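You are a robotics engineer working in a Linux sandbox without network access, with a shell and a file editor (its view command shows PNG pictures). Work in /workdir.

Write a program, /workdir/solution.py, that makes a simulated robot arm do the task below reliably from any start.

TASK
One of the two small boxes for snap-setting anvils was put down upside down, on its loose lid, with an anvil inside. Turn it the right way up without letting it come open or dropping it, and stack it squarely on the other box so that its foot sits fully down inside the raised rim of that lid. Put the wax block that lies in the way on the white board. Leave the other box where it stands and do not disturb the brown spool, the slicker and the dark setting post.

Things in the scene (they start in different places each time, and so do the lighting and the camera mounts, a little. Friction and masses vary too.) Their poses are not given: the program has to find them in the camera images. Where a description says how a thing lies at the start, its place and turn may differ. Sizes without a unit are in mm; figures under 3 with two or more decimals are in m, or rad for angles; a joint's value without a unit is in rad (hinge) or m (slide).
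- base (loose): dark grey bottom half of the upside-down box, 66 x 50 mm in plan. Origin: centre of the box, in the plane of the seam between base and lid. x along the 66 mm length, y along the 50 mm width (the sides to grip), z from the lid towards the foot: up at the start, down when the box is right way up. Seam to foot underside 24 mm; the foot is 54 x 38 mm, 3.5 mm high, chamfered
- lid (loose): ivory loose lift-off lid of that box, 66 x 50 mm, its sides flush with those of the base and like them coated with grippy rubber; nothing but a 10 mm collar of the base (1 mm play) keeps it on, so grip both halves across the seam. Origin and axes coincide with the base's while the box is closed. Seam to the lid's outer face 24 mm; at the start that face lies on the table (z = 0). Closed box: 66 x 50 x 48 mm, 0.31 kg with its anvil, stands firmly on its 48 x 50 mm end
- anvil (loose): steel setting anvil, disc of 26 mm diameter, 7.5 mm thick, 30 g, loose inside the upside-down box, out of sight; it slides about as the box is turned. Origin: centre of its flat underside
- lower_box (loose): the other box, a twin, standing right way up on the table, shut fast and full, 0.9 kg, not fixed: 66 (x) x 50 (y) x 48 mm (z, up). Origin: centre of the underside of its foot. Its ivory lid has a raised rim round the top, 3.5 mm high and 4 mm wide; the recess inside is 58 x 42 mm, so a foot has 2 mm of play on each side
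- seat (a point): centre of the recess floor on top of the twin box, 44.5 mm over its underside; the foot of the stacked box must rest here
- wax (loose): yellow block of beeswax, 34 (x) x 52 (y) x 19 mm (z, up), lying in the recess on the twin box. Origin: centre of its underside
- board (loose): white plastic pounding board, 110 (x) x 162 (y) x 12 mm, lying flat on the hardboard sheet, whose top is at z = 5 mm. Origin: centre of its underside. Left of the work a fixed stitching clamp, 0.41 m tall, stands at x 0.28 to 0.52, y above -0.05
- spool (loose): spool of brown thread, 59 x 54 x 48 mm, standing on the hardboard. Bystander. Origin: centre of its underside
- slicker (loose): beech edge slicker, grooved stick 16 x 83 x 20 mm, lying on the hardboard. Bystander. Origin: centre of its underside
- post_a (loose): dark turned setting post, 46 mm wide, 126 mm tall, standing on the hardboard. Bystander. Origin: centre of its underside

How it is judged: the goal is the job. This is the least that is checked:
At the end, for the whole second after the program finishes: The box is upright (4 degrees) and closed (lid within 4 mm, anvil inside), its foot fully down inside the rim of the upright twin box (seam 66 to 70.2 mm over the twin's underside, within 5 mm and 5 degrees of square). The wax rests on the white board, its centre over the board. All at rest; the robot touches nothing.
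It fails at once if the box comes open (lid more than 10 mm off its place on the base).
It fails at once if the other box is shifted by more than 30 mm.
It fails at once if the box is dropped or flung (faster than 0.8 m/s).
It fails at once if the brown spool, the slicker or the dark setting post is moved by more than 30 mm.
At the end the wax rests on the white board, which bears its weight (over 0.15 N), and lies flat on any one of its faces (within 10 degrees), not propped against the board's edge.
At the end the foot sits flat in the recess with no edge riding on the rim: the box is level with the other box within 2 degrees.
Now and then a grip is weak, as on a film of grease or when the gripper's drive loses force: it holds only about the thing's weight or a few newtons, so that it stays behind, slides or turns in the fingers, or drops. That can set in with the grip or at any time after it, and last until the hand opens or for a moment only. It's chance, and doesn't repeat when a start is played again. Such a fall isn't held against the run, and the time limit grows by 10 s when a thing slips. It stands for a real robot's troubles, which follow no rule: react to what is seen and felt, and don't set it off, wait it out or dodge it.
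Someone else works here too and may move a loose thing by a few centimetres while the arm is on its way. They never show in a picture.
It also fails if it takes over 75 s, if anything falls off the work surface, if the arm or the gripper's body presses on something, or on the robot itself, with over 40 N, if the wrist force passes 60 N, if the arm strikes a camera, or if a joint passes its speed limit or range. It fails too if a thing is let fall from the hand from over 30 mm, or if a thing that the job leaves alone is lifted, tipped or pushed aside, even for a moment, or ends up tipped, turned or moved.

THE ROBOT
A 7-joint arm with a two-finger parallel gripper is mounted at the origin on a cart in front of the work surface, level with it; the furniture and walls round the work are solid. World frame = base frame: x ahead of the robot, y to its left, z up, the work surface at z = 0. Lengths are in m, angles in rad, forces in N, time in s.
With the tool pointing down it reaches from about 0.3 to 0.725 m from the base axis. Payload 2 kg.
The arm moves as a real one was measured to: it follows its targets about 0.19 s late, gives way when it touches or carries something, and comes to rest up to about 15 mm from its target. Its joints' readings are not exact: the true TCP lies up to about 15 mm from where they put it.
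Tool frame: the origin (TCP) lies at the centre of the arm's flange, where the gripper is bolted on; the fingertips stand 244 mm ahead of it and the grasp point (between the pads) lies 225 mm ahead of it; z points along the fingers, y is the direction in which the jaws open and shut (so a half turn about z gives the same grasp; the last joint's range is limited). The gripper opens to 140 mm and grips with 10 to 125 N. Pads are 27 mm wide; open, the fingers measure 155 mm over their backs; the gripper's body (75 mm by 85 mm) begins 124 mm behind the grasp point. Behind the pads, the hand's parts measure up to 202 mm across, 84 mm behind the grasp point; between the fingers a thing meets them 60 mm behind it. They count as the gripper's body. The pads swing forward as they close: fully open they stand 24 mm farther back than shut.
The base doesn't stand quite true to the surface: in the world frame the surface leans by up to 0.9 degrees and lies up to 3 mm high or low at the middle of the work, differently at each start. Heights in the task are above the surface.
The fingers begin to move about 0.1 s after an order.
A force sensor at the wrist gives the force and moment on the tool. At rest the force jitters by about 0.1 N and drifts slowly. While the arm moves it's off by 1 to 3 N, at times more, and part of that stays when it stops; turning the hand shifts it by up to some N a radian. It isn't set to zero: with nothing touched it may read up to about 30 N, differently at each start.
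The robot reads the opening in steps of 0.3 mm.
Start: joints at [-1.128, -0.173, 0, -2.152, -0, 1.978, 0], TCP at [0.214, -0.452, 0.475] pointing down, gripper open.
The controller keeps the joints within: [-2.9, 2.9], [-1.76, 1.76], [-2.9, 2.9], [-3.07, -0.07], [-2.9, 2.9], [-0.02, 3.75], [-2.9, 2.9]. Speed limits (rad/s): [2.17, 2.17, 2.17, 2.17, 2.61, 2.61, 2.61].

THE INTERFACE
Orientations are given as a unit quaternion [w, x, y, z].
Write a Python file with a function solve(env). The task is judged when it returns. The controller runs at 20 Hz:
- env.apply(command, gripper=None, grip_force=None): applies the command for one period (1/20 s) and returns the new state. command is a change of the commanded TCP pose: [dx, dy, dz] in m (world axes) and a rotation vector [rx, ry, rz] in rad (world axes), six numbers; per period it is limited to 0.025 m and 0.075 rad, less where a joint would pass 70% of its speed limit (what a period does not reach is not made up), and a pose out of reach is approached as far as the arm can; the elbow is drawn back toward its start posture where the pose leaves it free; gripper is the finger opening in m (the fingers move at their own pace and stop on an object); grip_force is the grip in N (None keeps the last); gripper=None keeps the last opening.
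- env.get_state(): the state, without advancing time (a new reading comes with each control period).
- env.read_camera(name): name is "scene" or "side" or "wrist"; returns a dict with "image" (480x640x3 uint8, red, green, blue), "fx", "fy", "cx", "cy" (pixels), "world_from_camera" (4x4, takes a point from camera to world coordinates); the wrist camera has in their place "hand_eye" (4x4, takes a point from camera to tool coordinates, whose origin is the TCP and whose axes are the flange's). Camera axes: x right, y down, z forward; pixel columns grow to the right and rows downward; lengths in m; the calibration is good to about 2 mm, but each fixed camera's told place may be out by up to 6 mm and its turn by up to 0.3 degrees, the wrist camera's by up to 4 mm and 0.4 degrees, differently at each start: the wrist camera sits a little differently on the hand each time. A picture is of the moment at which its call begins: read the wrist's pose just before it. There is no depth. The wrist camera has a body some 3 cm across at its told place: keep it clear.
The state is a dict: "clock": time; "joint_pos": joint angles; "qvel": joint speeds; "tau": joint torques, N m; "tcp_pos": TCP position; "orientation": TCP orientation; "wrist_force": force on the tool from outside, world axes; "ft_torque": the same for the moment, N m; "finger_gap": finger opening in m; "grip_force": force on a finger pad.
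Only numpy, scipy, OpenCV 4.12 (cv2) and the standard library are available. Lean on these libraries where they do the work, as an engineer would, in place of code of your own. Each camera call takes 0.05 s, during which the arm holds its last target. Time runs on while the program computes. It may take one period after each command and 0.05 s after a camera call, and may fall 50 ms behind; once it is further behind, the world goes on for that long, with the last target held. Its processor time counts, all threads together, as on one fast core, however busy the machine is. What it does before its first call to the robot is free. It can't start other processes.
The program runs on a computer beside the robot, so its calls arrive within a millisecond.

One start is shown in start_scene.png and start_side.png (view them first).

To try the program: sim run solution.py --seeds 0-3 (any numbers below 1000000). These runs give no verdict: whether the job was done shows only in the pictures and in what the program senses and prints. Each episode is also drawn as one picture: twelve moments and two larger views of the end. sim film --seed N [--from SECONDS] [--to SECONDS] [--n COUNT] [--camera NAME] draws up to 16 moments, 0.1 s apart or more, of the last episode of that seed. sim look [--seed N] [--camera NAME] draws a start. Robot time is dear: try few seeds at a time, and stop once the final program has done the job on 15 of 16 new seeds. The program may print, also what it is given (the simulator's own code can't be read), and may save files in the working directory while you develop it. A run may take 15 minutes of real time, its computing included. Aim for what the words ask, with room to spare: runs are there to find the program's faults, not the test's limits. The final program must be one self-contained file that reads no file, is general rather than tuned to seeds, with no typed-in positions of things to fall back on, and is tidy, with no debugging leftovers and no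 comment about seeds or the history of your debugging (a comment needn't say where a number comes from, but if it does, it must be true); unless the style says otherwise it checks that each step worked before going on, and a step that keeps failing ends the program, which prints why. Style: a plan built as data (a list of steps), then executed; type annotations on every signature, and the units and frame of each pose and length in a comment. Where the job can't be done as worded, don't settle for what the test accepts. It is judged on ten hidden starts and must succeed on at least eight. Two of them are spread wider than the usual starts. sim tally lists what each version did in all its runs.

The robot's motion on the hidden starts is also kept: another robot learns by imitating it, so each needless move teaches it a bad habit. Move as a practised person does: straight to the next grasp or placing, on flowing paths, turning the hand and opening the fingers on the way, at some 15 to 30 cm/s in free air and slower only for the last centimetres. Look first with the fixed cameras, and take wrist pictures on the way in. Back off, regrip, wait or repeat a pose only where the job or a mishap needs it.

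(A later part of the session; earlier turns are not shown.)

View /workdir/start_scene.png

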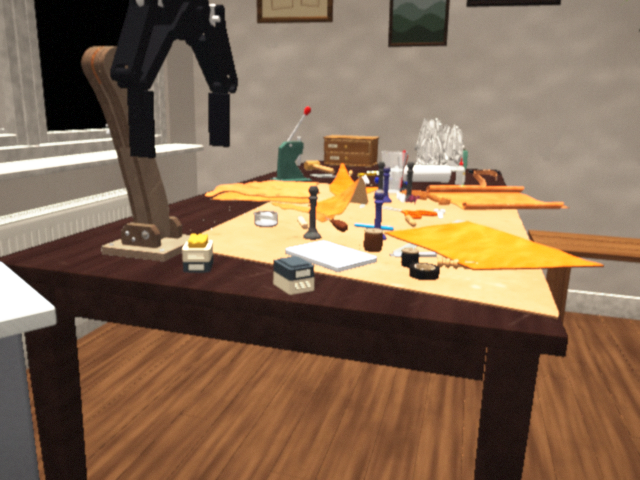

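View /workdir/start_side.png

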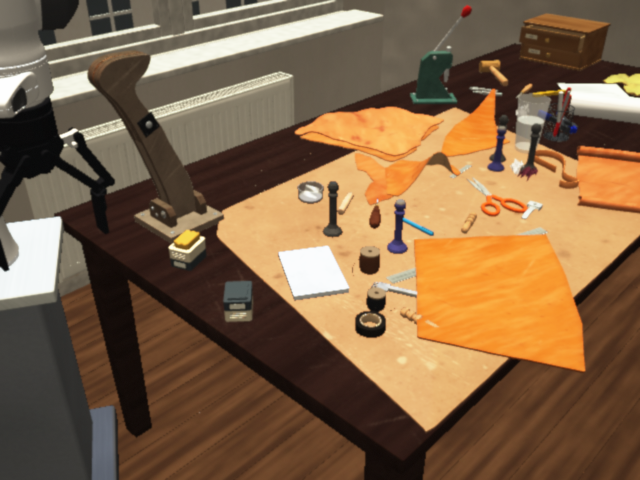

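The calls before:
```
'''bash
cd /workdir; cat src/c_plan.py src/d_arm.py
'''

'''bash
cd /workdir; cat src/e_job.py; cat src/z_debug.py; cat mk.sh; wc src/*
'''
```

```text
# ---------------------------------------------------------------- the arm's reach

# Modified Denavit-Hartenberg rows (a in m, d in m, alpha in rad) from the base to the flange.
LINKS = [(0, 0.333, 0), (0, 0, -np.pi / 2), (0, 0.316, np.pi / 2), (0.0825, 0, np.pi / 2),
         (-0.0825, 0.384, -np.pi / 2), (0, 0, np.pi / 2), (0.088, 0.107, np.pi / 2)]
LINK_POSES = [make_pose([a, -d * np.sin(alpha), d * np.cos(alpha)], about("x", alpha)) for a, d, alpha in LINKS]
JOINT_LOW = np.array([-2.9, -1.76, -2.9, -3.07, -2.9, -0.02, -2.9])  # rad
JOINT_HIGH = np.array([2.9, 1.76, 2.9, -0.07, 2.9, 3.75, 2.9])       # rad
JOINT_SPEED = np.array([2.17] * 4 + [2.61] * 3)                      # rad/s
POSTURE = np.array([-1.128, -0.173, 0, -2.152, 0, 1.978, 0])         # rad, what the elbow is drawn to
# The fixed stitching clamp, kept clear of: blocks round its leaning jaws and its foot.
CLAMP: list[Block] = [
    (make_pose([0.385, 0.03, 0.21], about("z", 27 * DEG) @ about("y", -15 * DEG)), np.array([0.06, 0.03, 0.215])),
    (make_pose([0.42, 0.045, 0.0], about("z", 27 * DEG)), np.array([0.08, 0.07, 0.06]))]
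POST_TOP = 0.131  # m over the work surface


def arm_frames(joints: Array) -> Array:
    """World poses (n, 7, 4, 4) of the links for joint angles (n, 7); the last is the flange."""
    turns = np.tile(np.eye(4), joints.shape + (1, 1))
    turns[..., 0, 0] = turns[..., 1, 1] = np.cos(joints)
    turns[..., 1, 0], turns[..., 0, 1] = np.sin(joints), -np.sin(joints)
    frames = np.array(LINK_POSES) @ turns
    for index in range(1, 7):
        frames[:, index] = frames[:, index - 1] @ frames[:, index]
    return frames


def jacobians(frames: Array) -> Array:
    """Flange motion (m, rad, world axes) per joint turn: (n, 6, 7)."""
    axes = frames[..., :3, 2]
    return np.concatenate([np.cross(axes, frames[:, -1:, :3, 3] - frames[..., :3, 3]), axes], 2).transpose(0, 2, 1)


def damped_inverse(jacobian: Array) -> Array:
    transposed = np.swapaxes(jacobian, -1, -2)
    return transposed @ np.linalg.inv(jacobian @ transposed + 1e-4 * np.eye(6))


def postures(hands: Array) -> tuple[Array, Array]:
    """Joint angles (n, 7) that the arm would settle at for each Hand, and by how far (m) it misses."""
    tools = tool_pose(hands)
    bearing = np.arctan2(tools[:, 1, 3], tools[:, 0, 3])
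    joints = np.tile([0, 0.4, 0, -1.9, 0, 2.2, 0], (len(hands), 1))
    joints[:, 0], joints[:, 6] = bearing, bearing - hands[:, 3]
    for pull in [0.3] * 7 + [0.0] * 3:
        frames = arm_frames(joints)
        turn = np.cross(frames[:, -1, :3, :3], tools[:, :3, :3], axis=1).sum(2) / 2
        twist = np.c_[tools[:, :3, 3] - frames[:, -1, :3, 3], turn]
        jacobian, drift = jacobians(frames), pull * (POSTURE - joints) * [0, 1, 1, 1, 1, 1, 0]
        step = drift + (damped_inverse(jacobian) @ (twist[..., None] - jacobian @ drift[..., None]))[..., 0]
        joints = np.clip(joints + step / np.maximum(1, 2 * np.abs(step).max(1, keepdims=True)), JOINT_LOW, JOINT_HIGH)
    return joints, np.linalg.norm(twist * [1, 1, 1, 0.2, 0.2, 0.2], axis=1)


def distance_to(block: Block, points: Array) -> Array:
    """Signed distance (m) of world points (..., 3) from a block."""
    beyond = np.abs((points - block[0][:3, 3]) @ block[0][:3, :3]) - block[1]
    return np.linalg.norm(np.maximum(beyond, 0), axis=-1) + np.minimum(beyond.max(-1), 0)


def gripper_balls(gap: float) -> Array:
    """Balls (x, y, z, radius; m, tool frame) round the fingers, links, body and camera."""
    tip, balls = tip_reach(gap), [(-0.076, 0, 0.021, 0.03), (0, 0, 0.0, 0.05), (0, 0, 0.07, 0.05)]
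    for side in (-1, 1):
        balls += [(x, side * (gap / 2 + 0.004), tip - back, 0.005)
                  for x, back in product((-0.01, 0.01), (0.004, 0.025, 0.045))]
        balls += [(0, side * (gap / 2 + 0.015), tip - 0.078, 0.019), (0, side * (gap / 4 + 0.035), 0.12, 0.022)]
    return np.array(balls)


def shortfall(value: Array, wanted: float, least: float) -> Array:
    """A cost: 0 down to the wanted value, 2 at the least acceptable one, then rising steeply."""
    lack = np.maximum(wanted - value, 0) / (wanted - least)
    return 2 * lack ** 2 + 30 * np.maximum(lack - 1, 0)


def awkwardness(hands: Array, gap: float, obstacles: Sequence[Block], posts: Array) -> Array:
    """Cost (about seconds) of each Hand (..., 6) for being near the arm's limits or near other things."""
    flat = hands.reshape(-1, 6)
    joints, miss = postures(flat)
    frames = arm_frames(joints)
    cost = shortfall(-miss, -0.002, -0.005) + shortfall(-joints[:, 3], 1.35, 0.8)
    cost += shortfall(np.minimum(joints - JOINT_LOW, JOINT_HIGH - joints).min(1), 0.4, 0.12)
    balls = gripper_balls(gap)
    centres = np.einsum("nij,kj->nki", frames[:, -1, :3, :3], balls[:, :3]) + frames[:, -1:, :3, 3]
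    elbow, wrist = frames[:, 3, :3, 3], frames[:, 5, :3, 3]
    limb = [elbow + share * (wrist - elbow) for share in (0.25, 0.5, 0.75, 1.0)]
    limb += [frames[:, -1, :3, 3] - back * frames[:, -1, :3, 2] for back in (0.06, 0.13)]
    centres = np.concatenate([centres, np.stack(limb, 1)], 1)
    radii = np.r_[balls[:, 3], [0.065] * 4, 0.05, 0.05]
    for block in CLAMP:
        cost += shortfall((distance_to(block, centres) - radii).min(1), 0.065, 0.02)
    for block in obstacles:
        cost += shortfall((distance_to(block, centres) - radii).min(1), 0.02, 0.004)
    if len(posts):
        aside = cKDTree(posts).query(centres[..., :2])[0] - 0.012
        clear = np.hypot(np.maximum(aside, 0), np.maximum(centres[..., 2] - POST_TOP, 0)) - radii
        cost += shortfall(clear.min(1), 0.05, 0.015)
    return cost.reshape(hands.shape[:-1])


# ---------------------------------------------------------------- the plan


@dataclass(frozen=True)
class Pick:
    thing: str
    azimuth: float  # rad, of the Hand; trimmed to the thing's sides as it is seen on the way
    tilt: float     # rad, of the Hand


@dataclass(frozen=True)
class Place:
    thing: str
    onto: str       # "board", "table" or "twin"
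    azimuth: float  # rad, of the Hand
    tilt: float     # rad, of the Hand
    spot: tuple[float, float] = (0.0, 0.0)  # m: board frame, or world axes from where it was picked up


Step = Pick | Place
PLAY = 0.022       # m by which the fingers open wider than the thing
SLANTS = np.array([45, 50, 54, 58]) * DEG  # between the fingers and the box's z axis, when gripped
QUARTER = np.pi / 2
UNFIT = 60.0       # cost from which a plan is not tried


def half_height(shape: Shape, pose: Pose) -> float:
    return float(np.abs(pose[2, :3]) @ shape.size)


def jaw_axis(pose: Pose) -> int:
    """The thing's axis to shut the jaws along: its width, unless it lies on its side."""
    return 1 if abs(pose[2, 1]) < 0.7 else 0


def azimuths(pose: Pose, axis: int) -> Array:
    """The two azimuths of the Hand that put the jaws along the pose's axis, within the wrist's turn."""
    bearing = heading(pose[:3, 3])
    return bearing + wrap(heading(pose[:3, axis]) + np.array([QUARTER, -QUARTER]) - bearing)


def box_grip(tilt: float, flat: bool, axis: int) -> Array:
    """The grasp point from the box's centre (m, tool axes), for a box that lies flat or stands.

    The pads splay a little under load, so only the rearmost part of their contact bears. Both
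    halves are held only if that part lies on the seam: the pads cross it at a low slant, at the
    end nearest the hand, where their edge lies 13 mm past the seam and their leading corner 17 mm.
    """
    slant, side = (abs(tilt), -np.sign(tilt)) if flat else (QUARTER - abs(tilt), np.sign(tilt))
    to_near_end = np.array([-side * np.cos(slant), 0, -np.sin(slant)])
    to_near_half = np.array([side * np.sin(slant), 0, -np.cos(slant)])
    corner = (BOX_HALF[1 - axis] - 0.004 * np.tan(slant)) * to_near_end - 0.017 * to_near_half
    return corner + [side * PAD[0] / 2, 0, GRASP_REACH - tip_reach(2 * BOX_HALF[axis])]


def hand_grid(points: Sequence[Array], turns: Array, tilts: Array, grips: Array = np.zeros(3)) -> Array:
    """Hands (points, turns, tilts, 6) for every combination, each off its point by its tilt's grip."""
    hands = np.array([(*point, turn, tilt, 0.0) for point, turn, tilt in product(points, turns, tilts)])
    rotations = tool_pose(hands)[:, :3, :3].reshape(len(points), len(turns), len(tilts), 3, 3)
    hands = hands.reshape(rotations.shape[:3] + (6,))
    hands[..., :3] += (rotations @ grips[..., None])[..., 0]
    return hands


def effort(start: Array, end: Array) -> Array:
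    """Cost (about seconds) of going between Hands."""
    change = end - start
    return 3 * np.linalg.norm(change[..., :3], axis=-1) + 0.6 * np.abs(change[..., 3]) + 0.2 * np.abs(change[..., 4])


class Handling:
    """The ways to grip the box for one carry, one for each slant, and what each costs."""

    def __init__(self, flat: bool, axis: int, sense: int, turn: float) -> None:
        self.takes = sense * (SLANTS if flat else QUARTER - SLANTS)  # rad, the Hand's tilt on picking
        self.gives = self.takes - sense * turn                       # rad, and on placing
        self.grips = np.array([box_grip(tilt, flat, axis) for tilt in self.takes])
        self.costs = np.array([1.5, 0.4, 0.0, 0.1])                  # flatter pads hold the far half better

    def picks(self, centres: Sequence[Array], turns: Array) -> Array:
        return hand_grid(centres, turns, self.takes, self.grips)

    def places(self, centres: Sequence[Array], turns: Array) -> Array:
        return hand_grid(centres, turns, self.gives, self.grips)


def plan_stacking(box: Pose, twin: Pose, posts: Array, start: Hand) -> tuple[list[Step], float]:
    """Steps and cost for a box that needs at most a quarter turn: one carry."""
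    axis, upright = jaw_axis(box), box[2, 2] < -0.7
    gap = 2 * BOX_HALF[axis] + PLAY
    others = [(twin, BOX_HALF)] if np.linalg.norm((box - twin)[:2, 3]) > 0.04 else []
    plans = []
    for turn in azimuths(box, axis):
        # The hand comes from the lid's side and, if it can, ends with the camera low, where it sees the twin.
        sense = -1 if upright or np.cos(turn - heading(box[:3, 2])) > 0 else 1
        handling = Handling(upright, axis, sense, 0.0 if upright else QUARTER)
        first = handling.picks([box[:3, 3]], [turn])[0, 0]
        last = handling.places([(twin @ STACKED)[:3, 3]], azimuths(twin, axis))[0]
        cost = (effort(start, first) + awkwardness(first, gap, others, posts) + handling.costs
                + effort(first, last) + awkwardness(last, gap, [], posts) + 4 * (handling.gives > 0))
        way, slant = np.unravel_index(cost.argmin(), cost.shape)
        plans.append(([Pick("box", *first[slant, 3:5]), Place("box", "twin", *last[way, slant, 3:5])], float(cost.min())))
    return min(plans, key=lambda plan: plan[1])


def free_run(ground: Array, twin: Pose) -> tuple[Array, float]:
    """Direction and length (m, world) of the free, flat table from where the box lay towards the twin."""
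    way = (twin[:3, 3] - ground) * [1, 1, 0]
    return way / np.linalg.norm(way), max(float(np.linalg.norm(way)) - 0.11, 0.0)


def plan_turning(box: Pose, twin: Pose, posts: Array, start: Hand) -> tuple[list[Step], float]:
    """Steps and cost for an upside-down box: two carries, with the box stood on end in between."""
    gap, others = 2 * BOX_HALF[1] + PLAY, [(twin, BOX_HALF)]
    one, two = Handling(True, 1, 1, QUARTER), Handling(False, 1, 1, QUARTER)
    way, length = free_run(box[:3, 3], twin)
    shifts = [way * run for run in np.arange(0, length + 0.001, 0.04)]
    spots = [box[:3, 3] + shift + UP * (BOX_HALF[0] - BOX_HALF[2]) for shift in shifts]
    turns = np.unique(azimuths(box, 1)[:, None] + np.arange(-80, 81, 20) * DEG)
    first = one.picks([box[:3, 3]], azimuths(box, 1))[0]
    down, up = one.places(spots, turns), two.picks(spots, turns)
    last = two.places([(twin @ STACKED)[:3, 3]], azimuths(twin, 1))[0]
    first_cost = effort(start, first) + awkwardness(first, gap, others, posts) + one.costs
    last_cost = awkwardness(last, gap, [], posts) + two.costs
    down_cost, up_cost = awkwardness(np.stack([down, up]), gap + 0.008, others, posts)
    before = first_cost[:, None, None] + effort(first[:, None, None], down) + down_cost
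    after = up_cost + effort(up, last[:, None, None]) + last_cost[:, None, None]
    cost = before.min((0, 3)) + after.min((0, 3))
    spot, turn = np.unravel_index(cost.argmin(), cost.shape)
    way_one, slant_one = np.unravel_index(before[:, spot, turn].argmin(), first_cost.shape)
    way_two, slant_two = np.unravel_index(after[:, spot, turn].argmin(), last_cost.shape)
    return [Pick("box", *first[way_one, slant_one, 3:5]),
            Place("box", "table", *down[spot, turn, slant_one, 3:5], tuple(shifts[spot][:2])),
            Pick("box", *up[spot, turn, slant_two, 3:5]),
            Place("box", "twin", *last[way_two, slant_two, 3:5])], float(cost.min())


def plan_wax(wax: Pose, board: Pose, obstacles: Sequence[Block], posts: Array,
             start: Hand, then: Hand) -> tuple[list[Step], float]:
    """The cheapest steps that take the wax to the board between two Hands, and their cost."""
    axis = jaw_axis(wax)
    gap = 2 * WAX.size[axis] + PLAY
    tilts = np.array([-18, -9, 0, 9, 18]) * DEG
    spots = list(product((-0.04, -0.02, 0.0, 0.02, 0.04), (-0.016, 0.0, 0.016)))
    turns = azimuths(wax, axis)
    first = hand_grid([wax[:3, 3] + 0.018 * UP], turns, tilts)[0]
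    last = hand_grid([carry(board, np.array([*spot, 0.034])) for spot in spots],
                     np.unique(turns[:, None] + np.array([-30, 0, 30]) * DEG), tilts)
    first_cost = awkwardness(first, gap, obstacles, posts) + effort(start, first) + 1.5 * np.abs(tilts)
    last_cost = awkwardness(last, gap, [], posts) + effort(last, then) + 8 * np.linalg.norm(spots, axis=1)[:, None, None]
    cost = first_cost[:, None, None] + effort(first[:, None, None], last) + last_cost
    a, spot, b, tilt = np.unravel_index(cost.argmin(), cost.shape)
    return [Pick("wax", *first[a, tilt, 3:5]),
            Place("wax", "board", *last[spot, b, tilt, 3:5], spots[spot])], float(cost.min())


# ---------------------------------------------------------------- moving

PERIOD = 0.05         # s
LAG = 0.25            # s by which the trimmed arm follows its reference
TRAVEL_SPEED = 0.18   # m/s, mean over a stroke
TURN_SPEED = 0.62     # rad/s, mean over a stroke
SAG_LIMIT = np.array([0.03] * 3 + [0.08] * 3)  # m, rad
# The arm's give and friction, fitted to its recorded motion.
JOINT_STIFFNESS = np.array([38, 28, 47, 24, 33, 24, 9.5])         # N m / rad
FLANGE_STIFFNESS = np.array([455] * 3 + [15.7] * 3)               # N / m, N m / rad
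JOINT_DAMPING = np.array([4.2, 6.3, 5.2, 5.2, 3.1, 2.1, 1.05])    # N m s / rad
FLANGE_DAMPING = np.array([44] * 3 + [2.2] * 3)                   # N s / m, N m s / rad
JOINT_FRICTION = np.array([0.66, 0.82, 0.5, 1.0, 1.05, 0.74, 0.42])  # N m


class Mishap(Exception):
    """A step did not work out; the message says how."""


class Slip(Mishap):
    """The held thing does not sit in the fingers as it should."""


def ease(share: float) -> float:
    """From 0 to 1 as the share of a stroke's time does, at an even speed with soft ends."""
    half, ramp = np.clip(min(share, 1 - share), 0, 1), 0.35
    rise = min(half, ramp)
    way = ((rise - ramp / np.pi * np.sin(np.pi * rise / ramp)) / 2 + half - rise) / (1 - ramp)
    return way if share < 0.5 else 1 - way


def stroke_time(start: Hand, end: Hand) -> float:
    """Seconds for an unhurried stroke between two Hands."""
    flange = np.linalg.norm(tool_pose(end)[:3, 3] - tool_pose(start)[:3, 3])
    return max(0.4, np.linalg.norm(end[:3] - start[:3]) / TRAVEL_SPEED, flange / (1.15 * TRAVEL_SPEED),
               np.linalg.norm((end - start)[3:] * [0.85, 1, 1]) / TURN_SPEED)


class Arm:
    """Makes the grasp point follow a reference Hand, making up for the arm's friction and sag."""

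    def __init__(self, env: Any) -> None:
        self.env = env
        self._read(env.get_state())
        self.reference = hand_of(self.tool, heading(self.tool[:3, 3]))
        self.aimed = self.tool.copy()                    # flange pose of the reference, within the speed limits
        self.recent = deque([self.aimed] * 3, maxlen=3)  # its last values
        self.expected = self.aimed                       # the same, as late as the arm follows
        self.command = self.aimed                        # flange pose last ordered
        self.backlog = 0.0                               # periods by which the aim trails the reference
        self.sags = deque([np.zeros(6)], maxlen=10)      # m, rad, world axes: summed flange error, of late
        self.extra = np.zeros(6)                         # m, rad, world axes: all that is added to the aim
        self.sliding = np.zeros(7)                       # which way each joint rubs, -1 to 1
        self.swivel = np.zeros(7)                        # rad/s: joint motion that leaves the flange still
        self.error = np.zeros(6)                         # m, rad, world axes: last flange error
        self.load = 0.0                                  # N, weight in the fingers
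        self.forces = deque([self.state["wrist_force"]] * 16, maxlen=16)  # N, world axes
        self.camera: Pose | None = None                  # wrist camera, tool frame

    def _read(self, state: dict[str, Any]) -> None:
        self.state, self.clock, self.gap = state, state["clock"], state["finger_gap"]
        self.tool = make_pose(state["tcp_pos"], Rotation.from_quat(state["orientation"], scalar_first=True).as_matrix())

    def _advance(self, state: dict[str, Any]) -> None:
        for _ in range(round((state["clock"] - self.clock) / PERIOD)):
            self.recent.append(self.aimed)
            self.expected = stepped(self.expected, 0.38 * difference(self.expected, self.recent[0]))
            self.forces.append(state["wrist_force"])
        self._read(state)

    @property
    def hand(self) -> Hand:
        return hand_of(self.tool, self.reference[3])

    @property
    def speed(self) -> float:
        """Of the grasp point, m/s."""
        twist = jacobians(arm_frames(self.state["joint_pos"][None]))[0] @ self.state["qvel"]
        return float(np.linalg.norm(twist[:3] + np.cross(twist[3:], GRASP_REACH * self.tool[:3, 2])))

    @property
    def force(self) -> Array:
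        """The wrist's reading (N, world axes), with its unknown offset."""
        return (self.forces[-1] + self.forces[-2]) / 2

    @property
    def push(self) -> Array:
        """The force (N, world axes) that has come on the tool over the last half second or so."""
        return self.force - np.median(np.array(self.forces)[:8], axis=0)

    def follow(self, reference: Hand, trimming: bool = True, gap: float | None = None, force: float | None = None) -> None:
        """One control period; trimming is left off while the hand is held by what it touches."""
        self.reference = reference.copy()
        jacobian = jacobians(arm_frames(self.state["joint_pos"][None]))[0]
        inverse = damped_inverse(jacobian)
        ordered = self.state["joint_pos"] + 1.15 * inverse @ difference(self.tool, self.command)
        ahead = damped_inverse(jacobians(arm_frames(ordered[None]))[0])

        def periods(twist: Array) -> float:
            """How many the controller needs for the twist; what it cuts off an order is lost unseen."""
            return max(np.linalg.norm(twist[:3]) / 0.0245, np.linalg.norm(twist[3:]) / 0.074,
                       np.max(np.abs(ahead @ twist) / (0.58 * JOINT_SPEED * PERIOD)))

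        stride = difference(self.aimed, tool_pose(reference))
        self.backlog = max(periods(stride) / 0.85 - 1, 0.0)
        stride /= 1 + self.backlog
        self.aimed = stepped(self.aimed, stride)
        if trimming:
            self._trim(jacobian, inverse, stride)
        twist = difference(self.command, stepped(self.aimed, self.extra))
        twist /= max(periods(twist), 1.0)
        self.command = stepped(self.command, twist)
        self._advance(self.env.apply(twist, gripper=gap, grip_force=force))

    def _trim(self, jacobian: Array, inverse: Array, stride: Array) -> None:
        """Lead the aim by what friction, damping, inertia and load hold the arm back; feed back the rest."""
        error, lag = difference(self.tool, self.expected), difference(self.expected, self.aimed)
        calm = 1 / (1 + (np.linalg.norm(lag * [1, 1, 1, 0.3, 0.3, 0.3]) / 0.015) ** 2)
        self.sags.append(np.clip(self.sags[-1] + 1.6 * calm * PERIOD * error, -SAG_LIMIT, SAG_LIMIT))
        self.swivel += 0.25 * ((np.eye(7) - inverse @ jacobian) @ self.state["qvel"] - self.swivel)
        wish, speed = inverse @ (stride + 0.2 * error) + self.swivel * PERIOD, inverse @ lag / LAG + self.swivel
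        self.sliding += (np.sign(wish) - self.sliding) * np.minimum(np.abs(wish) / 0.0009, 0.5)
        stiffness = np.diag(JOINT_STIFFNESS) + jacobian.T * FLANGE_STIFFNESS @ jacobian
        damping = np.diag(JOINT_DAMPING) + jacobian.T * FLANGE_DAMPING @ jacobian
        bearing = self.load * np.r_[UP, np.cross(GRASP_REACH * self.tool[:3, 2], UP)]
        torque = 0.88 * JOINT_FRICTION * self.sliding + damping @ speed + jacobian.T @ bearing
        hastening = (stride / PERIOD - lag / LAG) * np.repeat([0.06, 0.027], 3)
        feedback, self.error = self.sags[-1] + 0.7 * error + 0.6 * (error - self.error), error
        self.extra = feedback + hastening + jacobian @ (np.linalg.solve(stiffness, torque) - 0.132 * speed)

    def halt(self) -> None:
        """Stop where the arm has got to, not where it was bound; what it touched was no sag."""
        self.sags.append(self.sags[0])
        self.reference = hand_of(self.expected, self.reference[3])
        self.recent.extend([self.expected] * 3)

    def set_fingers(self, gap: float, force: float | None = None, enough: float = np.inf) -> None:
        """Hold still until the fingers have stopped, or have opened to `enough` (m)."""
        gaps = []
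        while len(gaps) < 40 and self.gap < enough and (len(gaps) < 5 or np.ptp(gaps[-3:]) > 0.0004):
            self.follow(self.reference, gap < self.gap and self.state["grip_force"] < 1, gap, force)
            gaps.append(self.gap)

    def look(self, name: str) -> View:
        self._advance(self.env.get_state())
        tool, gap = self.tool, self.gap
        shot = self.env.read_camera(name)
        self._advance(self.env.get_state())
        lens = np.array([shot[key] for key in ("fx", "fy", "cx", "cy")])
        blocks = moved(tool, gripper_blocks(gap))
        if name != "wrist":
            return View(shot["image"], lens, np.asarray(shot["world_from_camera"]), tool, blocks)
        if self.camera is None:
            self.camera = calibrate_camera(View(shot["image"], lens, tool @ shot["hand_eye"], tool, blocks), gap)
        return View(shot["image"], lens, tool @ self.camera, tool, blocks)


class Glide:
    """One flowing move in three overlapping strokes: draw clear, travel, close in along a line.

    The goal may shift as pictures come in. The hand slows as it closes in, and waits at the gate
    only if it is not yet lined up by then.
    """

    def __init__(self, arm: Arm, goal: Hand, clear: Array, line: Array, standoff: float, gate: float,
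                 floor: float, crawl: float, arc: float = 1.0) -> None:
        self.powers = np.array([arc, arc, 1, 1, 1, 1])  # over 1, the level part of the travel comes later
        self.clear = np.r_[clear, 0, 0, 0]  # m, world: the first stroke
        self.line = np.r_[line, 0, 0, 0]    # unit vector, world: from the goal back along the last stroke
        self.height, self.gate, self.floor = standoff, gate, floor  # m from the goal along the line
        self.crawl, self.speed = crawl, 0.0  # m/s along the line: on arrival, and now
        self.aim, self.begun, self.time = goal.copy(), arm.clock, 0.0
        start = arm.reference + self.clear
        self.rest = start - (goal + self.line * standoff)
        size = np.linalg.norm(clear)
        self.clear_time = 0.5 + size / 0.2
        self.delay = 0.35 * self.clear_time if size else 0.0
        self.travel_time = stroke_time(start, start - self.rest)

    @property
    def late(self) -> float:
        """Seconds since the travel ended; negative before."""
        return self.time - self.delay - self.travel_time

    def step(self, goal: Hand, clock: float, lined_up: bool, backlog: float) -> Hand:
        """The reference for the given time; the move slows while the arm has a backlog (periods)."""
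        self.begun += PERIOD * np.clip(0.4 * (backlog - 0.5), 0, 0.8)
        elapsed = max(clock - self.begun - self.time, 1e-3)
        self.time += elapsed
        lack = (goal - self.aim) * min(1.0, elapsed / np.clip(-self.late / 3, 0.15, 0.5))
        self.aim += lack / max(1.0, np.linalg.norm(lack[:3]) / (0.12 * elapsed), np.linalg.norm(lack[3:]) / (0.5 * elapsed))
        wanted = np.clip(3.0 * (self.height - (0.004 if self.floor < 0 else 0.0)), self.crawl, 0.16)
        if not lined_up and self.height > self.gate - 0.002:
            wanted = min(wanted, 4 * max(self.height - self.gate, 0))
        if self.late > -0.6:
            self.speed = min(wanted, self.speed + 0.3 * elapsed)
            self.height = max(self.floor, self.height - self.speed * elapsed)
        return (self.aim + self.line * self.height - self.clear * (1 - ease(self.time / self.clear_time))
                + self.rest * (1 - ease((self.time - self.delay) / self.travel_time) ** self.powers))
```

```text
# ---------------------------------------------------------------- the job

GRIP_FORCE = {"box": 100.0, "wax": 25.0}  # N
WEIGHT = {"box": 3.0, "wax": 0.3}        # N
LOOK_EVERY = 0.35  # s between wrist pictures
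TOUCH = 3.5        # N of upward push that tells a thing has been set down
SNAG = 7.0         # N of push against the fingers that tells they have landed on something
KNOCK = 15.0       # N of sudden push that tells the hand has run into something
STEEPEST = 63 * DEG  # tilt of the hand beyond which the wrist comes too near the table
NUDGES = (-0.0007, -0.003, 0.0018)  # m along the twin, away from the camera, on successive tries at seating
ATTEMPTS = 6       # mishaps after which the program gives up
FACES = {          # the ways each thing can lie, up to a turn about the vertical
    "box": [np.eye(3), DOWN, about("y", QUARTER), about("x", QUARTER)],
    "wax": [np.eye(3), about("x", QUARTER), about("y", QUARTER)]}


@dataclass(frozen=True)
class Landing:
    """How a thing is set down: heights in m over its resting place."""
    standoff: float  # at which it travels there
    gate: float      # that it passes only when lined up
    slack: float     # m, level distance that counts as lined up
    skew: float      # rad, turn that counts as lined up
    arc: float = 1.0  # see Glide


LANDINGS = {"table": Landing(0.032, 0.016, 0.006, 4 * DEG),
            "board": Landing(0.060, 0.020, 0.008, 4 * DEG),
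            "twin": Landing(0.030, 0.008, 0.0012, 1.2 * DEG, 2.0)}


class Job:
    def __init__(self, env: Any) -> None:
        self.arm = Arm(env)
        self.things: dict[str, Track] = {}
        self.posts = np.zeros((0, 2))  # m, world x and y
        self.wax_at = "twin"           # or "board" or "elsewhere"
        self.held: str | None = None
        self.first_grip = np.eye(4)    # the held thing in the tool frame, as it was taken
        self.ground = np.zeros(3)      # m, world: the table under the box where it last lay on it
        self.clear = np.zeros(3)       # m, world: how to draw clear before the next travel
        self.seatings = 0              # tries at which the foot stayed on the rim
        self.looked = 0.0              # s, clock at the last wrist picture

    # ------------------------------------------------------------ looking

    def survey(self) -> None:
        """Find everything with the fixed cameras."""
        side, scene = self.arm.look("side"), self.arm.look("scene")
        self.posts = find_posts([side, scene])

        def wax_block(pose: Pose) -> list[Block]:
            return [(pose @ WAX_SEAT, WAX.size + 0.003)]

        def guesses(colour: int, top: float, height: float, rotation: Array) -> list[Pose]:
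            return [make_pose([*point[:2], height], rotation) for point in colour_patches(side, colour, top)[:4]]

        twin = search(BOX, side, guesses(YELLOW, 0.058, BOX_HALF[2], DOWN), np.pi, wax_block)
        box = search(BOX, side, guesses(GREY, 0.042, BOX_HALF[2], np.eye(3)), np.pi,
                     lambda pose: [(twin.pose, BOX_HALF), *wax_block(twin.pose)])
        board = search(BOARD, side, guesses(WHITE, BOARD_TOP, BOARD_TOP - BOARD.size[2], np.eye(3)), np.pi)
        for name, shape, found in (("twin", BOX, twin), ("box", BOX, box), ("board", BOARD, board)):
            if found.quality < 0.25:
                raise Mishap(f"the {name} is not to be seen")
            self.things[name] = Track(shape, found.pose, name == "box")
        self.things["wax"] = Track(WAX, twin.pose @ WAX_SEAT)
        self.ground = box.pose[:3, 3] - UP * BOX_HALF[2]

    def watch(self, names: Sequence[str]) -> View:
        """Take a wrist picture and update the named things from it."""
        self.looked = self.arm.clock
        view = self.arm.look("wrist")
        for track in self.things.values():
            track.predict(view.tool)
        for name in names:
            self.things[name].update(view, self.cover(name))
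        if self.wax_at == "twin":
            self.things["wax"].pose = self.things["twin"].pose @ WAX_SEAT
        return view

    def cover(self, name: str) -> list[Block]:
        """The things that may hide the named one."""
        return [block for other, track in self.things.items() if other not in (name, "board") for block in track.blocks()]

    def find_again(self, name: str) -> None:
        """Find a thing that is not where it was thought to be, on whichever face it lies."""
        shape = self.things[name].shape
        twin = self.things["twin"].pose[:3, 3]
        for camera in ("wrist", "side", "scene"):
            view = self.arm.look(camera)
            floor = twin[2] - BOX_HALF[2] if camera == "wrist" else 0.0
            guesses = []
            for rotation, lift in product(FACES[name], (0.0, 0.046) + (0.012,) * (name == "wax")):
                height = floor + lift + half_height(shape, make_pose([0, 0, 0], rotation))
                for point in colour_patches(view, shape.colours[-1], height + 0.005)[:3]:
                    if (lift > 0.04) == (np.linalg.norm((point - twin)[:2]) < 0.035):
                        guesses.append(make_pose([*point[:2], height], rotation))
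            found = search(shape, view, guesses, 2 * np.pi if name == "box" else np.pi, lambda pose: self.cover(name))
            if found.quality > 0.6 and found.coverage > 0.5:
                self.things[name] = Track(shape, found.pose, name == "box")
                return
        raise Mishap(f"the {name} is not to be seen, or has come apart")

    def stacking_error(self) -> Array:
        """The box's pose off its seat: 3 m, 3 rad, in the twin's axes."""
        relative = np.linalg.inv(self.things["twin"].pose) @ self.things["box"].pose
        if relative[0, 0] < 0:
            relative = relative @ make_pose([0, 0, 0], about("z", np.pi))
        return difference(STACKED, relative)

    def stacked(self) -> bool:
        """Whether the foot is in the recess: on the rim the box is 3.5 mm high if held, else 3.7 degrees aslant."""
        lean = (4.0 if self.held else 2.2) * DEG
        return bool((np.abs(self.stacking_error()) < [0.005, 0.004, 0.0026, lean, lean, 5 * DEG]).all())

    def locate_wax(self) -> str:
        """What the wax lies on, by its last known pose."""
        wax = self.things["wax"].pose
        on_board = carry(np.linalg.inv(self.things["board"].pose), wax[:3, 3])
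        if (np.abs(on_board[:2]) < BOARD.size[:2] - 0.015).all() and np.abs(wax[2, :3]).max() > 0.99:
            return "board"
        in_recess = difference(self.things["twin"].pose @ WAX_SEAT, wax)[:3]
        return "twin" if np.linalg.norm(in_recess[:2]) < 0.008 and abs(wax[2, 2]) > 0.9 else "elsewhere"

    # ------------------------------------------------------------ planning

    def make_plan(self) -> list[Step]:
        """The steps that remain, from where things now lie."""
        box, twin, wax, board = (self.things[name].pose for name in ("box", "twin", "wax", "board"))
        plan_box = plan_turning if box[2, 2] > 0.7 else plan_stacking
        steps, cost = ([], 0.0) if self.stacked() else plan_box(box, twin, self.posts, self.arm.reference)
        if self.wax_at != "board":
            then = np.r_[box[:3, 3], steps[0].azimuth, steps[0].tilt, 0.0] if steps else self.arm.reference
            obstacles = [(box, BOX_HALF)] + ([(twin, BOX_HALF)] if wax[2, 3] < twin[2, 3] + 0.015 else [])
            wax_steps, wax_cost = plan_wax(wax, board, obstacles, self.posts, self.arm.reference, then)
            steps, cost = wax_steps + steps, max(cost, wax_cost)
        if cost > UNFIT:
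            raise Mishap("there is no safe way to reach the things where they lie")
        return steps

    def grasp_goal(self, step: Pick) -> Hand:
        track = self.things[step.thing]
        axis = jaw_axis(track.pose)
        azimuth = step.azimuth + wrap(heading(track.pose[:3, axis]) + QUARTER - step.azimuth, np.pi)
        goal = np.r_[track.pose[:3, 3], azimuth, step.tilt, 0.0]
        rotation = tool_pose(goal)[:3, :3]
        if step.thing == "box":
            goal[:3] += rotation @ box_grip(step.tilt, abs(track.pose[2, 2]) > 0.7, axis)
        else:  # the fingers' lowest corner stays clear of the rim or of the ground
            lowest = 0.0075 if self.wax_at == "twin" else 0.005
            goal[:3] += UP * (lowest + PAD[0] / 2 * abs(np.sin(step.tilt)) - half_height(WAX, track.pose))
            goal[:3] -= rotation[:, 2] * (tip_reach(2 * WAX.size[axis]) - GRASP_REACH)
        return goal

    def place_goal(self, step: Place) -> Hand:
        """The Hand that brings the thing, as it sits in the fingers, to rest."""
        track = self.things[step.thing]
        rotation = levelled((tool_pose(np.array([0, 0, 0, step.azimuth, step.tilt, 0])) @ track.grip)[:3, :3])
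        rest = half_height(track.shape, make_pose([0, 0, 0], rotation))
        if step.onto == "twin":
            pose = self.things["twin"].pose @ STACKED
            if pose[:3, 0] @ rotation[:, 0] < 0:
                pose = pose @ make_pose([0, 0, 0], about("z", np.pi))
            away = -np.sign(step.tilt) * about("z", step.azimuth)[:, 0]
            pose = make_pose(NUDGES[self.seatings % len(NUDGES)] * away) @ pose
        elif step.onto == "board":
            pose = make_pose(carry(self.things["board"].pose, np.array([*step.spot, BOARD.size[2] + rest])), rotation)
        else:
            pose = make_pose(self.ground + [*step.spot, rest], rotation)
        return hand_of(pose @ np.linalg.inv(track.grip), step.azimuth)

    def headroom(self, goal: Hand) -> float:
        """The least height (m, world) at which the grasp point may travel to the goal, given the posts."""
        path = np.linspace(self.arm.reference[:2], goal[:2], 20)[2:-2]
        near = len(self.posts) and cKDTree(self.posts).query(path)[0].min() < 0.075
        return POST_TOP + 0.06 if near else 0.0

    def swing_lift(self, over_goal: Hand, arc: float) -> float:
        """How far (m) to lift the held box so that it clears table and twin as it swings to the Hand."""
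        start, twin = self.arm.reference, self.things["twin"].pose
        shares = np.linspace(0, 0.75, 16)
        hands = start + shares[:, None] ** [arc, arc, 1, 1, 1, 1] * (over_goal - start)
        poses = tool_pose(hands) @ self.things["box"].grip
        lowest = poses[:, 2, 3] - np.abs(poses[:, 2, :3]) @ BOX_HALF
        in_twin = np.linalg.inv(twin) @ poses
        apart = np.abs(in_twin[:, :2, 3]) - np.abs(in_twin[:, :2, :3]) @ BOX_HALF - BOX_HALF[:2]
        below = np.where(apart.max(1) < 0.025, twin[2, 3] + BOX_HALF[2], self.ground[2])
        return float(np.max((below + 0.018 - lowest) / (1 - shares)))

    # ------------------------------------------------------------ acting

    def drive(self, glide: Glide, goal: Hand, lined_up: bool, names: Sequence[str], gap: float | None = None) -> None:
        """One period of a glide. A picture halts the orders for a period, so they run ahead of it by half."""
        due = self.arm.clock + 1.5 * PERIOD > self.looked + LOOK_EVERY
        until = self.arm.clock + PERIOD * (1.5 if due else 1.0)
        self.arm.follow(glide.step(goal, until, lined_up, self.arm.backlog), gap=gap)
        if due:
            self.watch(names)

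    def pick(self, step: Pick) -> None:
        arm, track = self.arm, self.things[step.thing]
        guide = "twin" if step.thing == "wax" and self.wax_at == "twin" else step.thing
        width, goal = 2 * track.shape.size[jaw_axis(track.pose)], self.grasp_goal(step)
        line = -tool_pose(goal * [1, 1, 1, 1, 0.4, 1])[:3, 2]
        straddling = np.linalg.norm(goal[:3] - arm.reference[:3]) < 0.025 and abs(goal[3] - arm.reference[3]) < 8 * DEG
        if straddling:  # the open fingers only swing over
            glide = Glide(arm, goal, np.zeros(3), line, 0.0, -np.inf, 0.0, 0.03)
        else:
            gate = (track.pose[2, 3] + half_height(track.shape, track.pose) + 0.03 - goal[2]) / line[2]
            headroom = self.headroom(goal)
            clear = self.clear + UP * max(0.0, headroom - arm.reference[2] - self.clear[2])
            glide = Glide(arm, goal, clear, line, max(gate + 0.04, (headroom - goal[2]) / line[2]), gate, 0.0, 0.03)
        free = arm.force  # N, as last read well short of the grasp
        while True:
            goal = self.grasp_goal(step)
            if glide.height > 0.02 or straddling and glide.late < -0.5:
                free = arm.force
            error = goal - arm.hand
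            across = abs(error[:3] @ arm.tool[:3, 1])
            aside = np.linalg.norm(error[:3] - line * (error[:3] @ line))
            seen = self.things[guide].misses < 2
            allowance = max(1.0, glide.late / 1.2)
            arrived = glide.height <= 0 < glide.late and arm.speed < 0.025 and np.abs(error[3:]).max() < 3 * DEG
            if arrived and seen and across < 0.002 * allowance and np.linalg.norm(error[:3]) < 0.0025 * allowance:
                break
            if glide.late > 4.0 or (glide.late > 0.5 and self.things[guide].misses > 4):
                raise Mishap(f"could not line up on the {step.thing}")
            if np.linalg.norm(arm.push) > KNOCK or (arm.force - free)[2] > SNAG:
                raise Mishap(f"the fingers met something on the way to the {step.thing}")
            self.drive(glide, goal, seen and across < 0.006 and aside < 0.012 and abs(error[3]) < 5 * DEG,
                       sorted({"twin", guide}), width + PLAY + 0.008 * straddling)
        arm.set_fingers(0.0, GRIP_FORCE[step.thing])
        self.held, arm.load = step.thing, WEIGHT[step.thing]
        if step.thing == "wax":
            self.wax_at = "elsewhere"
        elif np.linalg.norm((track.pose - self.things["twin"].pose)[:2, 3]) > 0.05:
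            self.ground = track.pose[:3, 3] - UP * half_height(BOX, track.pose)
        track.attach(arm.tool)
        view = self.watch([step.thing])
        self.first_grip = track.grip
        if not -0.007 < arm.gap - width < 0.003:
            self.release()
            raise Mishap(f"the fingers did not close on the {step.thing}'s sides")
        if step.thing == "box":
            self.ease_off(view)

    def ease_off(self, gripped: View) -> None:
        """Begin the lift gently and see that both halves come, while the collar still keeps them together."""
        arm, pose, start = self.arm, self.things["box"].pose, self.arm.reference
        height = arm.hand[2]
        for rise in np.minimum(np.arange(1, 21) * 0.001, 0.0065):
            if self.weak():
                raise Slip("the grip is weak")
            arm.follow(start + np.r_[rise * UP, 0, 0, 0])
            if arm.hand[2] - height > 0.003:
                break
        if changed_pixels(BOX, pose, gripped, self.watch(["box"])) > 220:
            raise Slip("the box does not come along whole")

    def weak(self) -> bool:
        return self.arm.state["grip_force"] < 0.75 * GRIP_FORCE[self.held]

    def holding(self) -> bool:
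        """Whether the fingers are still kept apart by the thing."""
        track = self.things[self.held]
        return self.arm.gap > 2 * track.shape.size[np.abs(track.grip[1, :3]).argmax()] - 0.008

    def slipping(self) -> bool:
        track = self.things[self.held]
        slip = difference(self.first_grip, track.grip)
        return self.weak() or track.misses > 1 or np.linalg.norm(slip[:3]) > 0.004 or np.linalg.norm(slip[3:]) > 5 * DEG

    def carrying_glide(self, step: Place, hurried: bool) -> Glide:
        arm, goal, landing = self.arm, self.place_goal(step), LANDINGS[step.onto]
        standoff = max(landing.standoff, self.headroom(goal) * (step.thing == "wax") - goal[2])
        if hurried:
            lift, standoff = 0.0, max(arm.reference[2] - goal[2], 0.0)
        elif step.onto == "twin" and np.linalg.norm((goal - arm.reference)[:3]) < 0.015:  # only to be seated again
            lift, standoff = 0.008, 0.011
        elif step.thing == "box":
            lift = max(self.swing_lift(goal + np.r_[standoff * UP, 0, 0, 0], landing.arc), 0.0)
        else:
            lift = max(goal[2] + standoff - arm.reference[2], 0.045)
        return Glide(arm, goal, UP * lift, UP, standoff, landing.gate, -0.014 if hurried else -0.025, 0.02, landing.arc)

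    def place(self, step: Place, hurried: bool = False) -> None:
        """Carry the held thing to its place and let go; hurried, it is not lifted or watched for slip."""
        arm, landing, glide = self.arm, LANDINGS[step.onto], self.carrying_glide(step, hurried)
        names = [step.thing] + [step.onto] * (step.onto != "table")
        while True:
            goal = self.place_goal(step)
            error, allowance = goal - arm.hand, max(1.0, glide.late / 1.5)
            if not self.holding():
                raise Slip(f"the {step.thing} is gone from the fingers")
            descending = hurried or glide.late > -0.3 and glide.time > glide.clear_time + 0.3
            if descending and -error[2] < landing.gate + 0.004 and arm.push[2] > TOUCH:
                break
            if glide.height <= glide.floor and (hurried or self.slipping()):
                break
            far = np.linalg.norm(error[:2]) > 0.06 if step.onto == "twin" else glide.late < -0.5
            if step.thing == "box" and not hurried and (far and self.slipping() or abs(goal[4]) > STEEPEST):
                raise Slip("the box is slipping")
            if glide.late > 5.0 or glide.height <= glide.floor or glide.time > 0.9 and np.linalg.norm(arm.push) > KNOCK:
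                raise Mishap(f"could not set the {step.thing} on the {step.onto}")
            seen = self.things[names[-1]].misses < 2 or step.onto != "twin" and glide.late > 0.7
            lined_up = (np.linalg.norm(error[:2]) < landing.slack * allowance
                        and np.abs(error[3:]).max() < landing.skew * allowance)
            goal[4] = np.clip(goal[4], -STEEPEST, STEEPEST)
            self.drive(glide, goal, seen and lined_up or hurried and glide.late > 0.2, names)
        arm.halt()
        arm.follow(arm.reference, False)
        if step.onto == "twin":
            self.watch(names)
            if not self.stacked() and not self.slipping():
                self.seatings += 1
                raise Mishap("the foot is not down in the recess")
        self.release()
        if step.thing == "wax":
            self.watch(["wax"])
            self.wax_at = self.locate_wax()
            if self.wax_at != "board" or self.things["wax"].misses:
                raise Mishap("the wax does not lie flat on the board")

    def release(self) -> None:
        arm = self.arm
        self.things[self.held].detach(arm.tool)
        self.held = None
        arm.set_fingers(arm.gap + PLAY + 0.003, enough=arm.gap + PLAY / 2)
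        arm.load, self.clear = 0.0, 0.055 * UP - 0.025 * arm.tool[:3, 2]

    def put_down(self) -> None:
        """Set the slipping box on the table at once, on the face that is nearest to it."""
        arm = self.arm
        way, length = free_run(self.ground, self.things["twin"].pose)
        run = np.clip((self.things["box"].pose[:3, 3] - self.ground) @ way, 0, length)
        arm.halt()
        step = Place("box", "table", *arm.reference[3:5], tuple(way[:2] * run))
        tilt = self.place_goal(step)[4]
        self.place(replace(step, tilt=tilt - QUARTER * np.sign(tilt) * (abs(tilt) > STEEPEST)), hurried=True)

    def withdraw(self, names: Sequence[str] = ()) -> None:
        """Draw the open hand up and back, watching the named things."""
        arm, way = self.arm, 0.045 * UP - 0.045 * self.arm.tool[:3, 2]
        glide = Glide(arm, arm.reference + np.r_[way, 0, 0, 0], way, UP, 0.0, -np.inf, 0.0, 0.0)
        while glide.time < glide.clear_time + 0.15:
            self.drive(glide, glide.aim, True, names)
        self.clear = np.zeros(3)

    def recover(self, mishap: Mishap, plan: list[Step]) -> list[Step]:
        """Bring things to a known state after the plan's first step failed; returns the new plan."""
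        name = plan[0].thing if plan else "box"
        if self.held and self.holding():
            if not isinstance(mishap, Slip):
                return plan
            self.put_down()
            self.watch(["box"])
            if not self.things["box"].misses:
                return self.make_plan()
        if self.held:
            self.release()
        self.arm.halt()
        if self.arm.reference[2] < 0.11:
            self.withdraw(["twin"])
        self.find_again(name)
        if name == "wax":
            self.wax_at = self.locate_wax()
        return self.make_plan()

    def run(self) -> None:
        self.survey()
        self.watch(["twin"])
        plan, trouble = self.make_plan(), None
        for _ in range(ATTEMPTS + 1):
            try:
                if trouble:
                    plan = self.recover(trouble, plan)
                while plan:
                    (self.pick if isinstance(plan[0], Pick) else self.place)(plan[0])
                    plan.pop(0)
                if self.clear.any():
                    self.withdraw(["box", "twin"])
                if self.things["box"].misses > 1 and not trouble or not self.stacked():
                    raise Mishap("the box does not sit in the twin's rim")
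                print("Done: the wax is on the board and the box is stacked.")
                return
            except Mishap as mishap:
                print(f"At {self.arm.clock:.1f} s: {mishap}.")
                trouble = mishap
        raise Mishap(f"after {ATTEMPTS} more tries {trouble}")


def solve(env: Any) -> None:
    try:
        Job(env).run()
    except Mishap as mishap:
        print(f"Giving up: {mishap}.")


# ---- debug
import pickle as _pk, os as _os, time as _tm, traceback as _tb
_L = {'tick': [], 'pics': [], 'ev': [], 'upd': []}
_J = []
def _wrap(cls, name, before=None, after=None):
    f = getattr(cls, name)
    def g(self, *a, **k):
        if before: before(self, *a, **k)
        r = f(self, *a, **k)
        if after: after(self, r, *a, **k)
        return r
    setattr(cls, name, g)
_wrap(Job, '__init__', after=lambda s, r, *a: _J.append(s))
_wrap(Arm, 'follow', after=lambda s, r, *a, **k: _L['tick'].append(dict(t=s.clock, ref=s.reference, exp=hand_of(s.expected,s.reference[3]), hand=s.hand, trim=s.sags[-1], backlog=s.backlog, F=s.state['wrist_force'], M=s.state['ft_torque'], push=s.push, gap=s.gap, gf=s.state['grip_force'], q=s.state['joint_pos'])))
_wrap(Arm, 'look', after=lambda s, r, n: _L['pics'].append(dict(t=s.clock - .05, name=n, image=r.image, lens=r.lens, pose=r.pose, tool=r.tool, blocks=r.blocks)))
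def _name(tr): return next((k for k, v in _J[-1].things.items() if v is tr), '?')
def _upd(s, r, view, blocks): _L['upd'].append(dict(pic=len(_L['pics']) - 1, name=_name(s), pose=s.pose, before=_B[0], grip=s.grip, misses=s.misses, blocks=blocks, err=s.error, found=list(_F)))
_F = []; _B = [0]
def _pre(s, *a): _F.clear(); _B[0] = s.pose
_wrap(Track, 'update', _pre, _upd)
_sight = sight
def sight(*a, **k):
    r = _sight(*a, **k); _F.append((r.pose, r.support, r.coverage, r.colour, r.opening * 1e3)); return r
def _ev(n):
    def f(s, *a, **k):
        _L['ev'].append((s.arm.clock, n, str(a)))
        x = a[0] if a else ''
        print('%.2f %s %s' % (s.arm.clock, n, '%s %s %.0f/%.0f' % (x.thing, getattr(x, 'onto', ''), x.azimuth / DEG, x.tilt / DEG) if hasattr(x, 'tilt') else x if isinstance(x, str) else ''), (s.stacking_error() * np.r_[[1e3] * 3, [1 / DEG] * 3]).round(1) if n == 'release' and s.held == 'box' and abs(s.stacking_error()[:3]).max() < .02 else '')
    return f
for _n in ('pick', 'place', 'release', 'find_again', 'withdraw', 'put_down'):
    if hasattr(Job, _n): _wrap(Job, _n, _ev(_n))
_cp = changed_pixels
def changed_pixels(*a):
    r = _cp(*a); j = _J[-1]; g = j.things['box'].grip; print('   changed', r, 'gap %.1f' % (j.arm.gap * 1e3), 'l0 %.1f bite %.1f' % (g[0, 3] * 1e3, (tip_reach(.05) - g[2, 3]) * 1e3)); return r
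def _side(j):
    c = j.things['box'].pose[:3, 3]; H = []
    for az in azimuths(j.things['twin'].pose, 0):
        for tilt in (-50, -40, 55):
            h = np.r_[c, az, tilt * DEG, 0]; h[:3] += -0.05 * tool_pose(h)[:3, 2] + UP * 0.035; H.append(h)
    H = np.array(H); h = H[(awkwardness(H, .07, [], j.posts) + effort(j.arm.reference, H) + 3 * (H[:, 4] > -.8)).argmin()]
    g = Glide(j.arm, h, UP * .03, UP, 0, -np.inf, 0, 0)
    while g.late < .9: j.drive(g, h, True, ['box', 'twin'])
    print('side view', h[3:5] / DEG, (j.stacking_error() * np.r_[[1e3] * 3, [1 / DEG] * 3]).round(1))
_solve = solve
def solve(env):
    np.set_printoptions(precision=2, suppress=True, linewidth=200)
    try: _solve(env)
    except Exception: print(_tb.format_exc())
    j = _J[-1]
    print('end %.1f' % j.arm.clock, 'open %.1f' % (j.things['box'].shape.opening * 1e3), 'wax on board', (carry(np.linalg.inv(j.things['board'].pose), j.things['wax'].pose[:3, 3]) * 1e3).round(), (j.stacking_error() * np.r_[[1e3] * 3, [1 / DEG] * 3]).round(1))
    for n in ('side', 'scene', 'wrist'): j.arm.look(n)
    if _os.path.exists('SIDE') and not j.held: _side(j)
    k = len([f for f in _os.listdir('d') if f.startswith('run')])
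    for i, p in enumerate(_L['pics']): np.save('d/im/%d_%d.npy' % (k, i), p.pop('image'))
    _pk.dump(_L, open('d/run%d.pkl' % k, 'wb')); print('log', k)
cat src/a_head.py src/b_vision.py src/c_plan.py src/d_arm.py src/e_job.py > solution.py; cat solution.py src/z_debug.py > dbg.py
  124   742  5010 src/a_head.py
  485  3624 27876 src/b_vision.py
  258  1970 14124 src/c_plan.py
  201  1441 11459 src/d_arm.py
  396  2565 21696 src/e_job.py
   57   474  3648 src/z_debug.py
 1521 10816 83813 total
```

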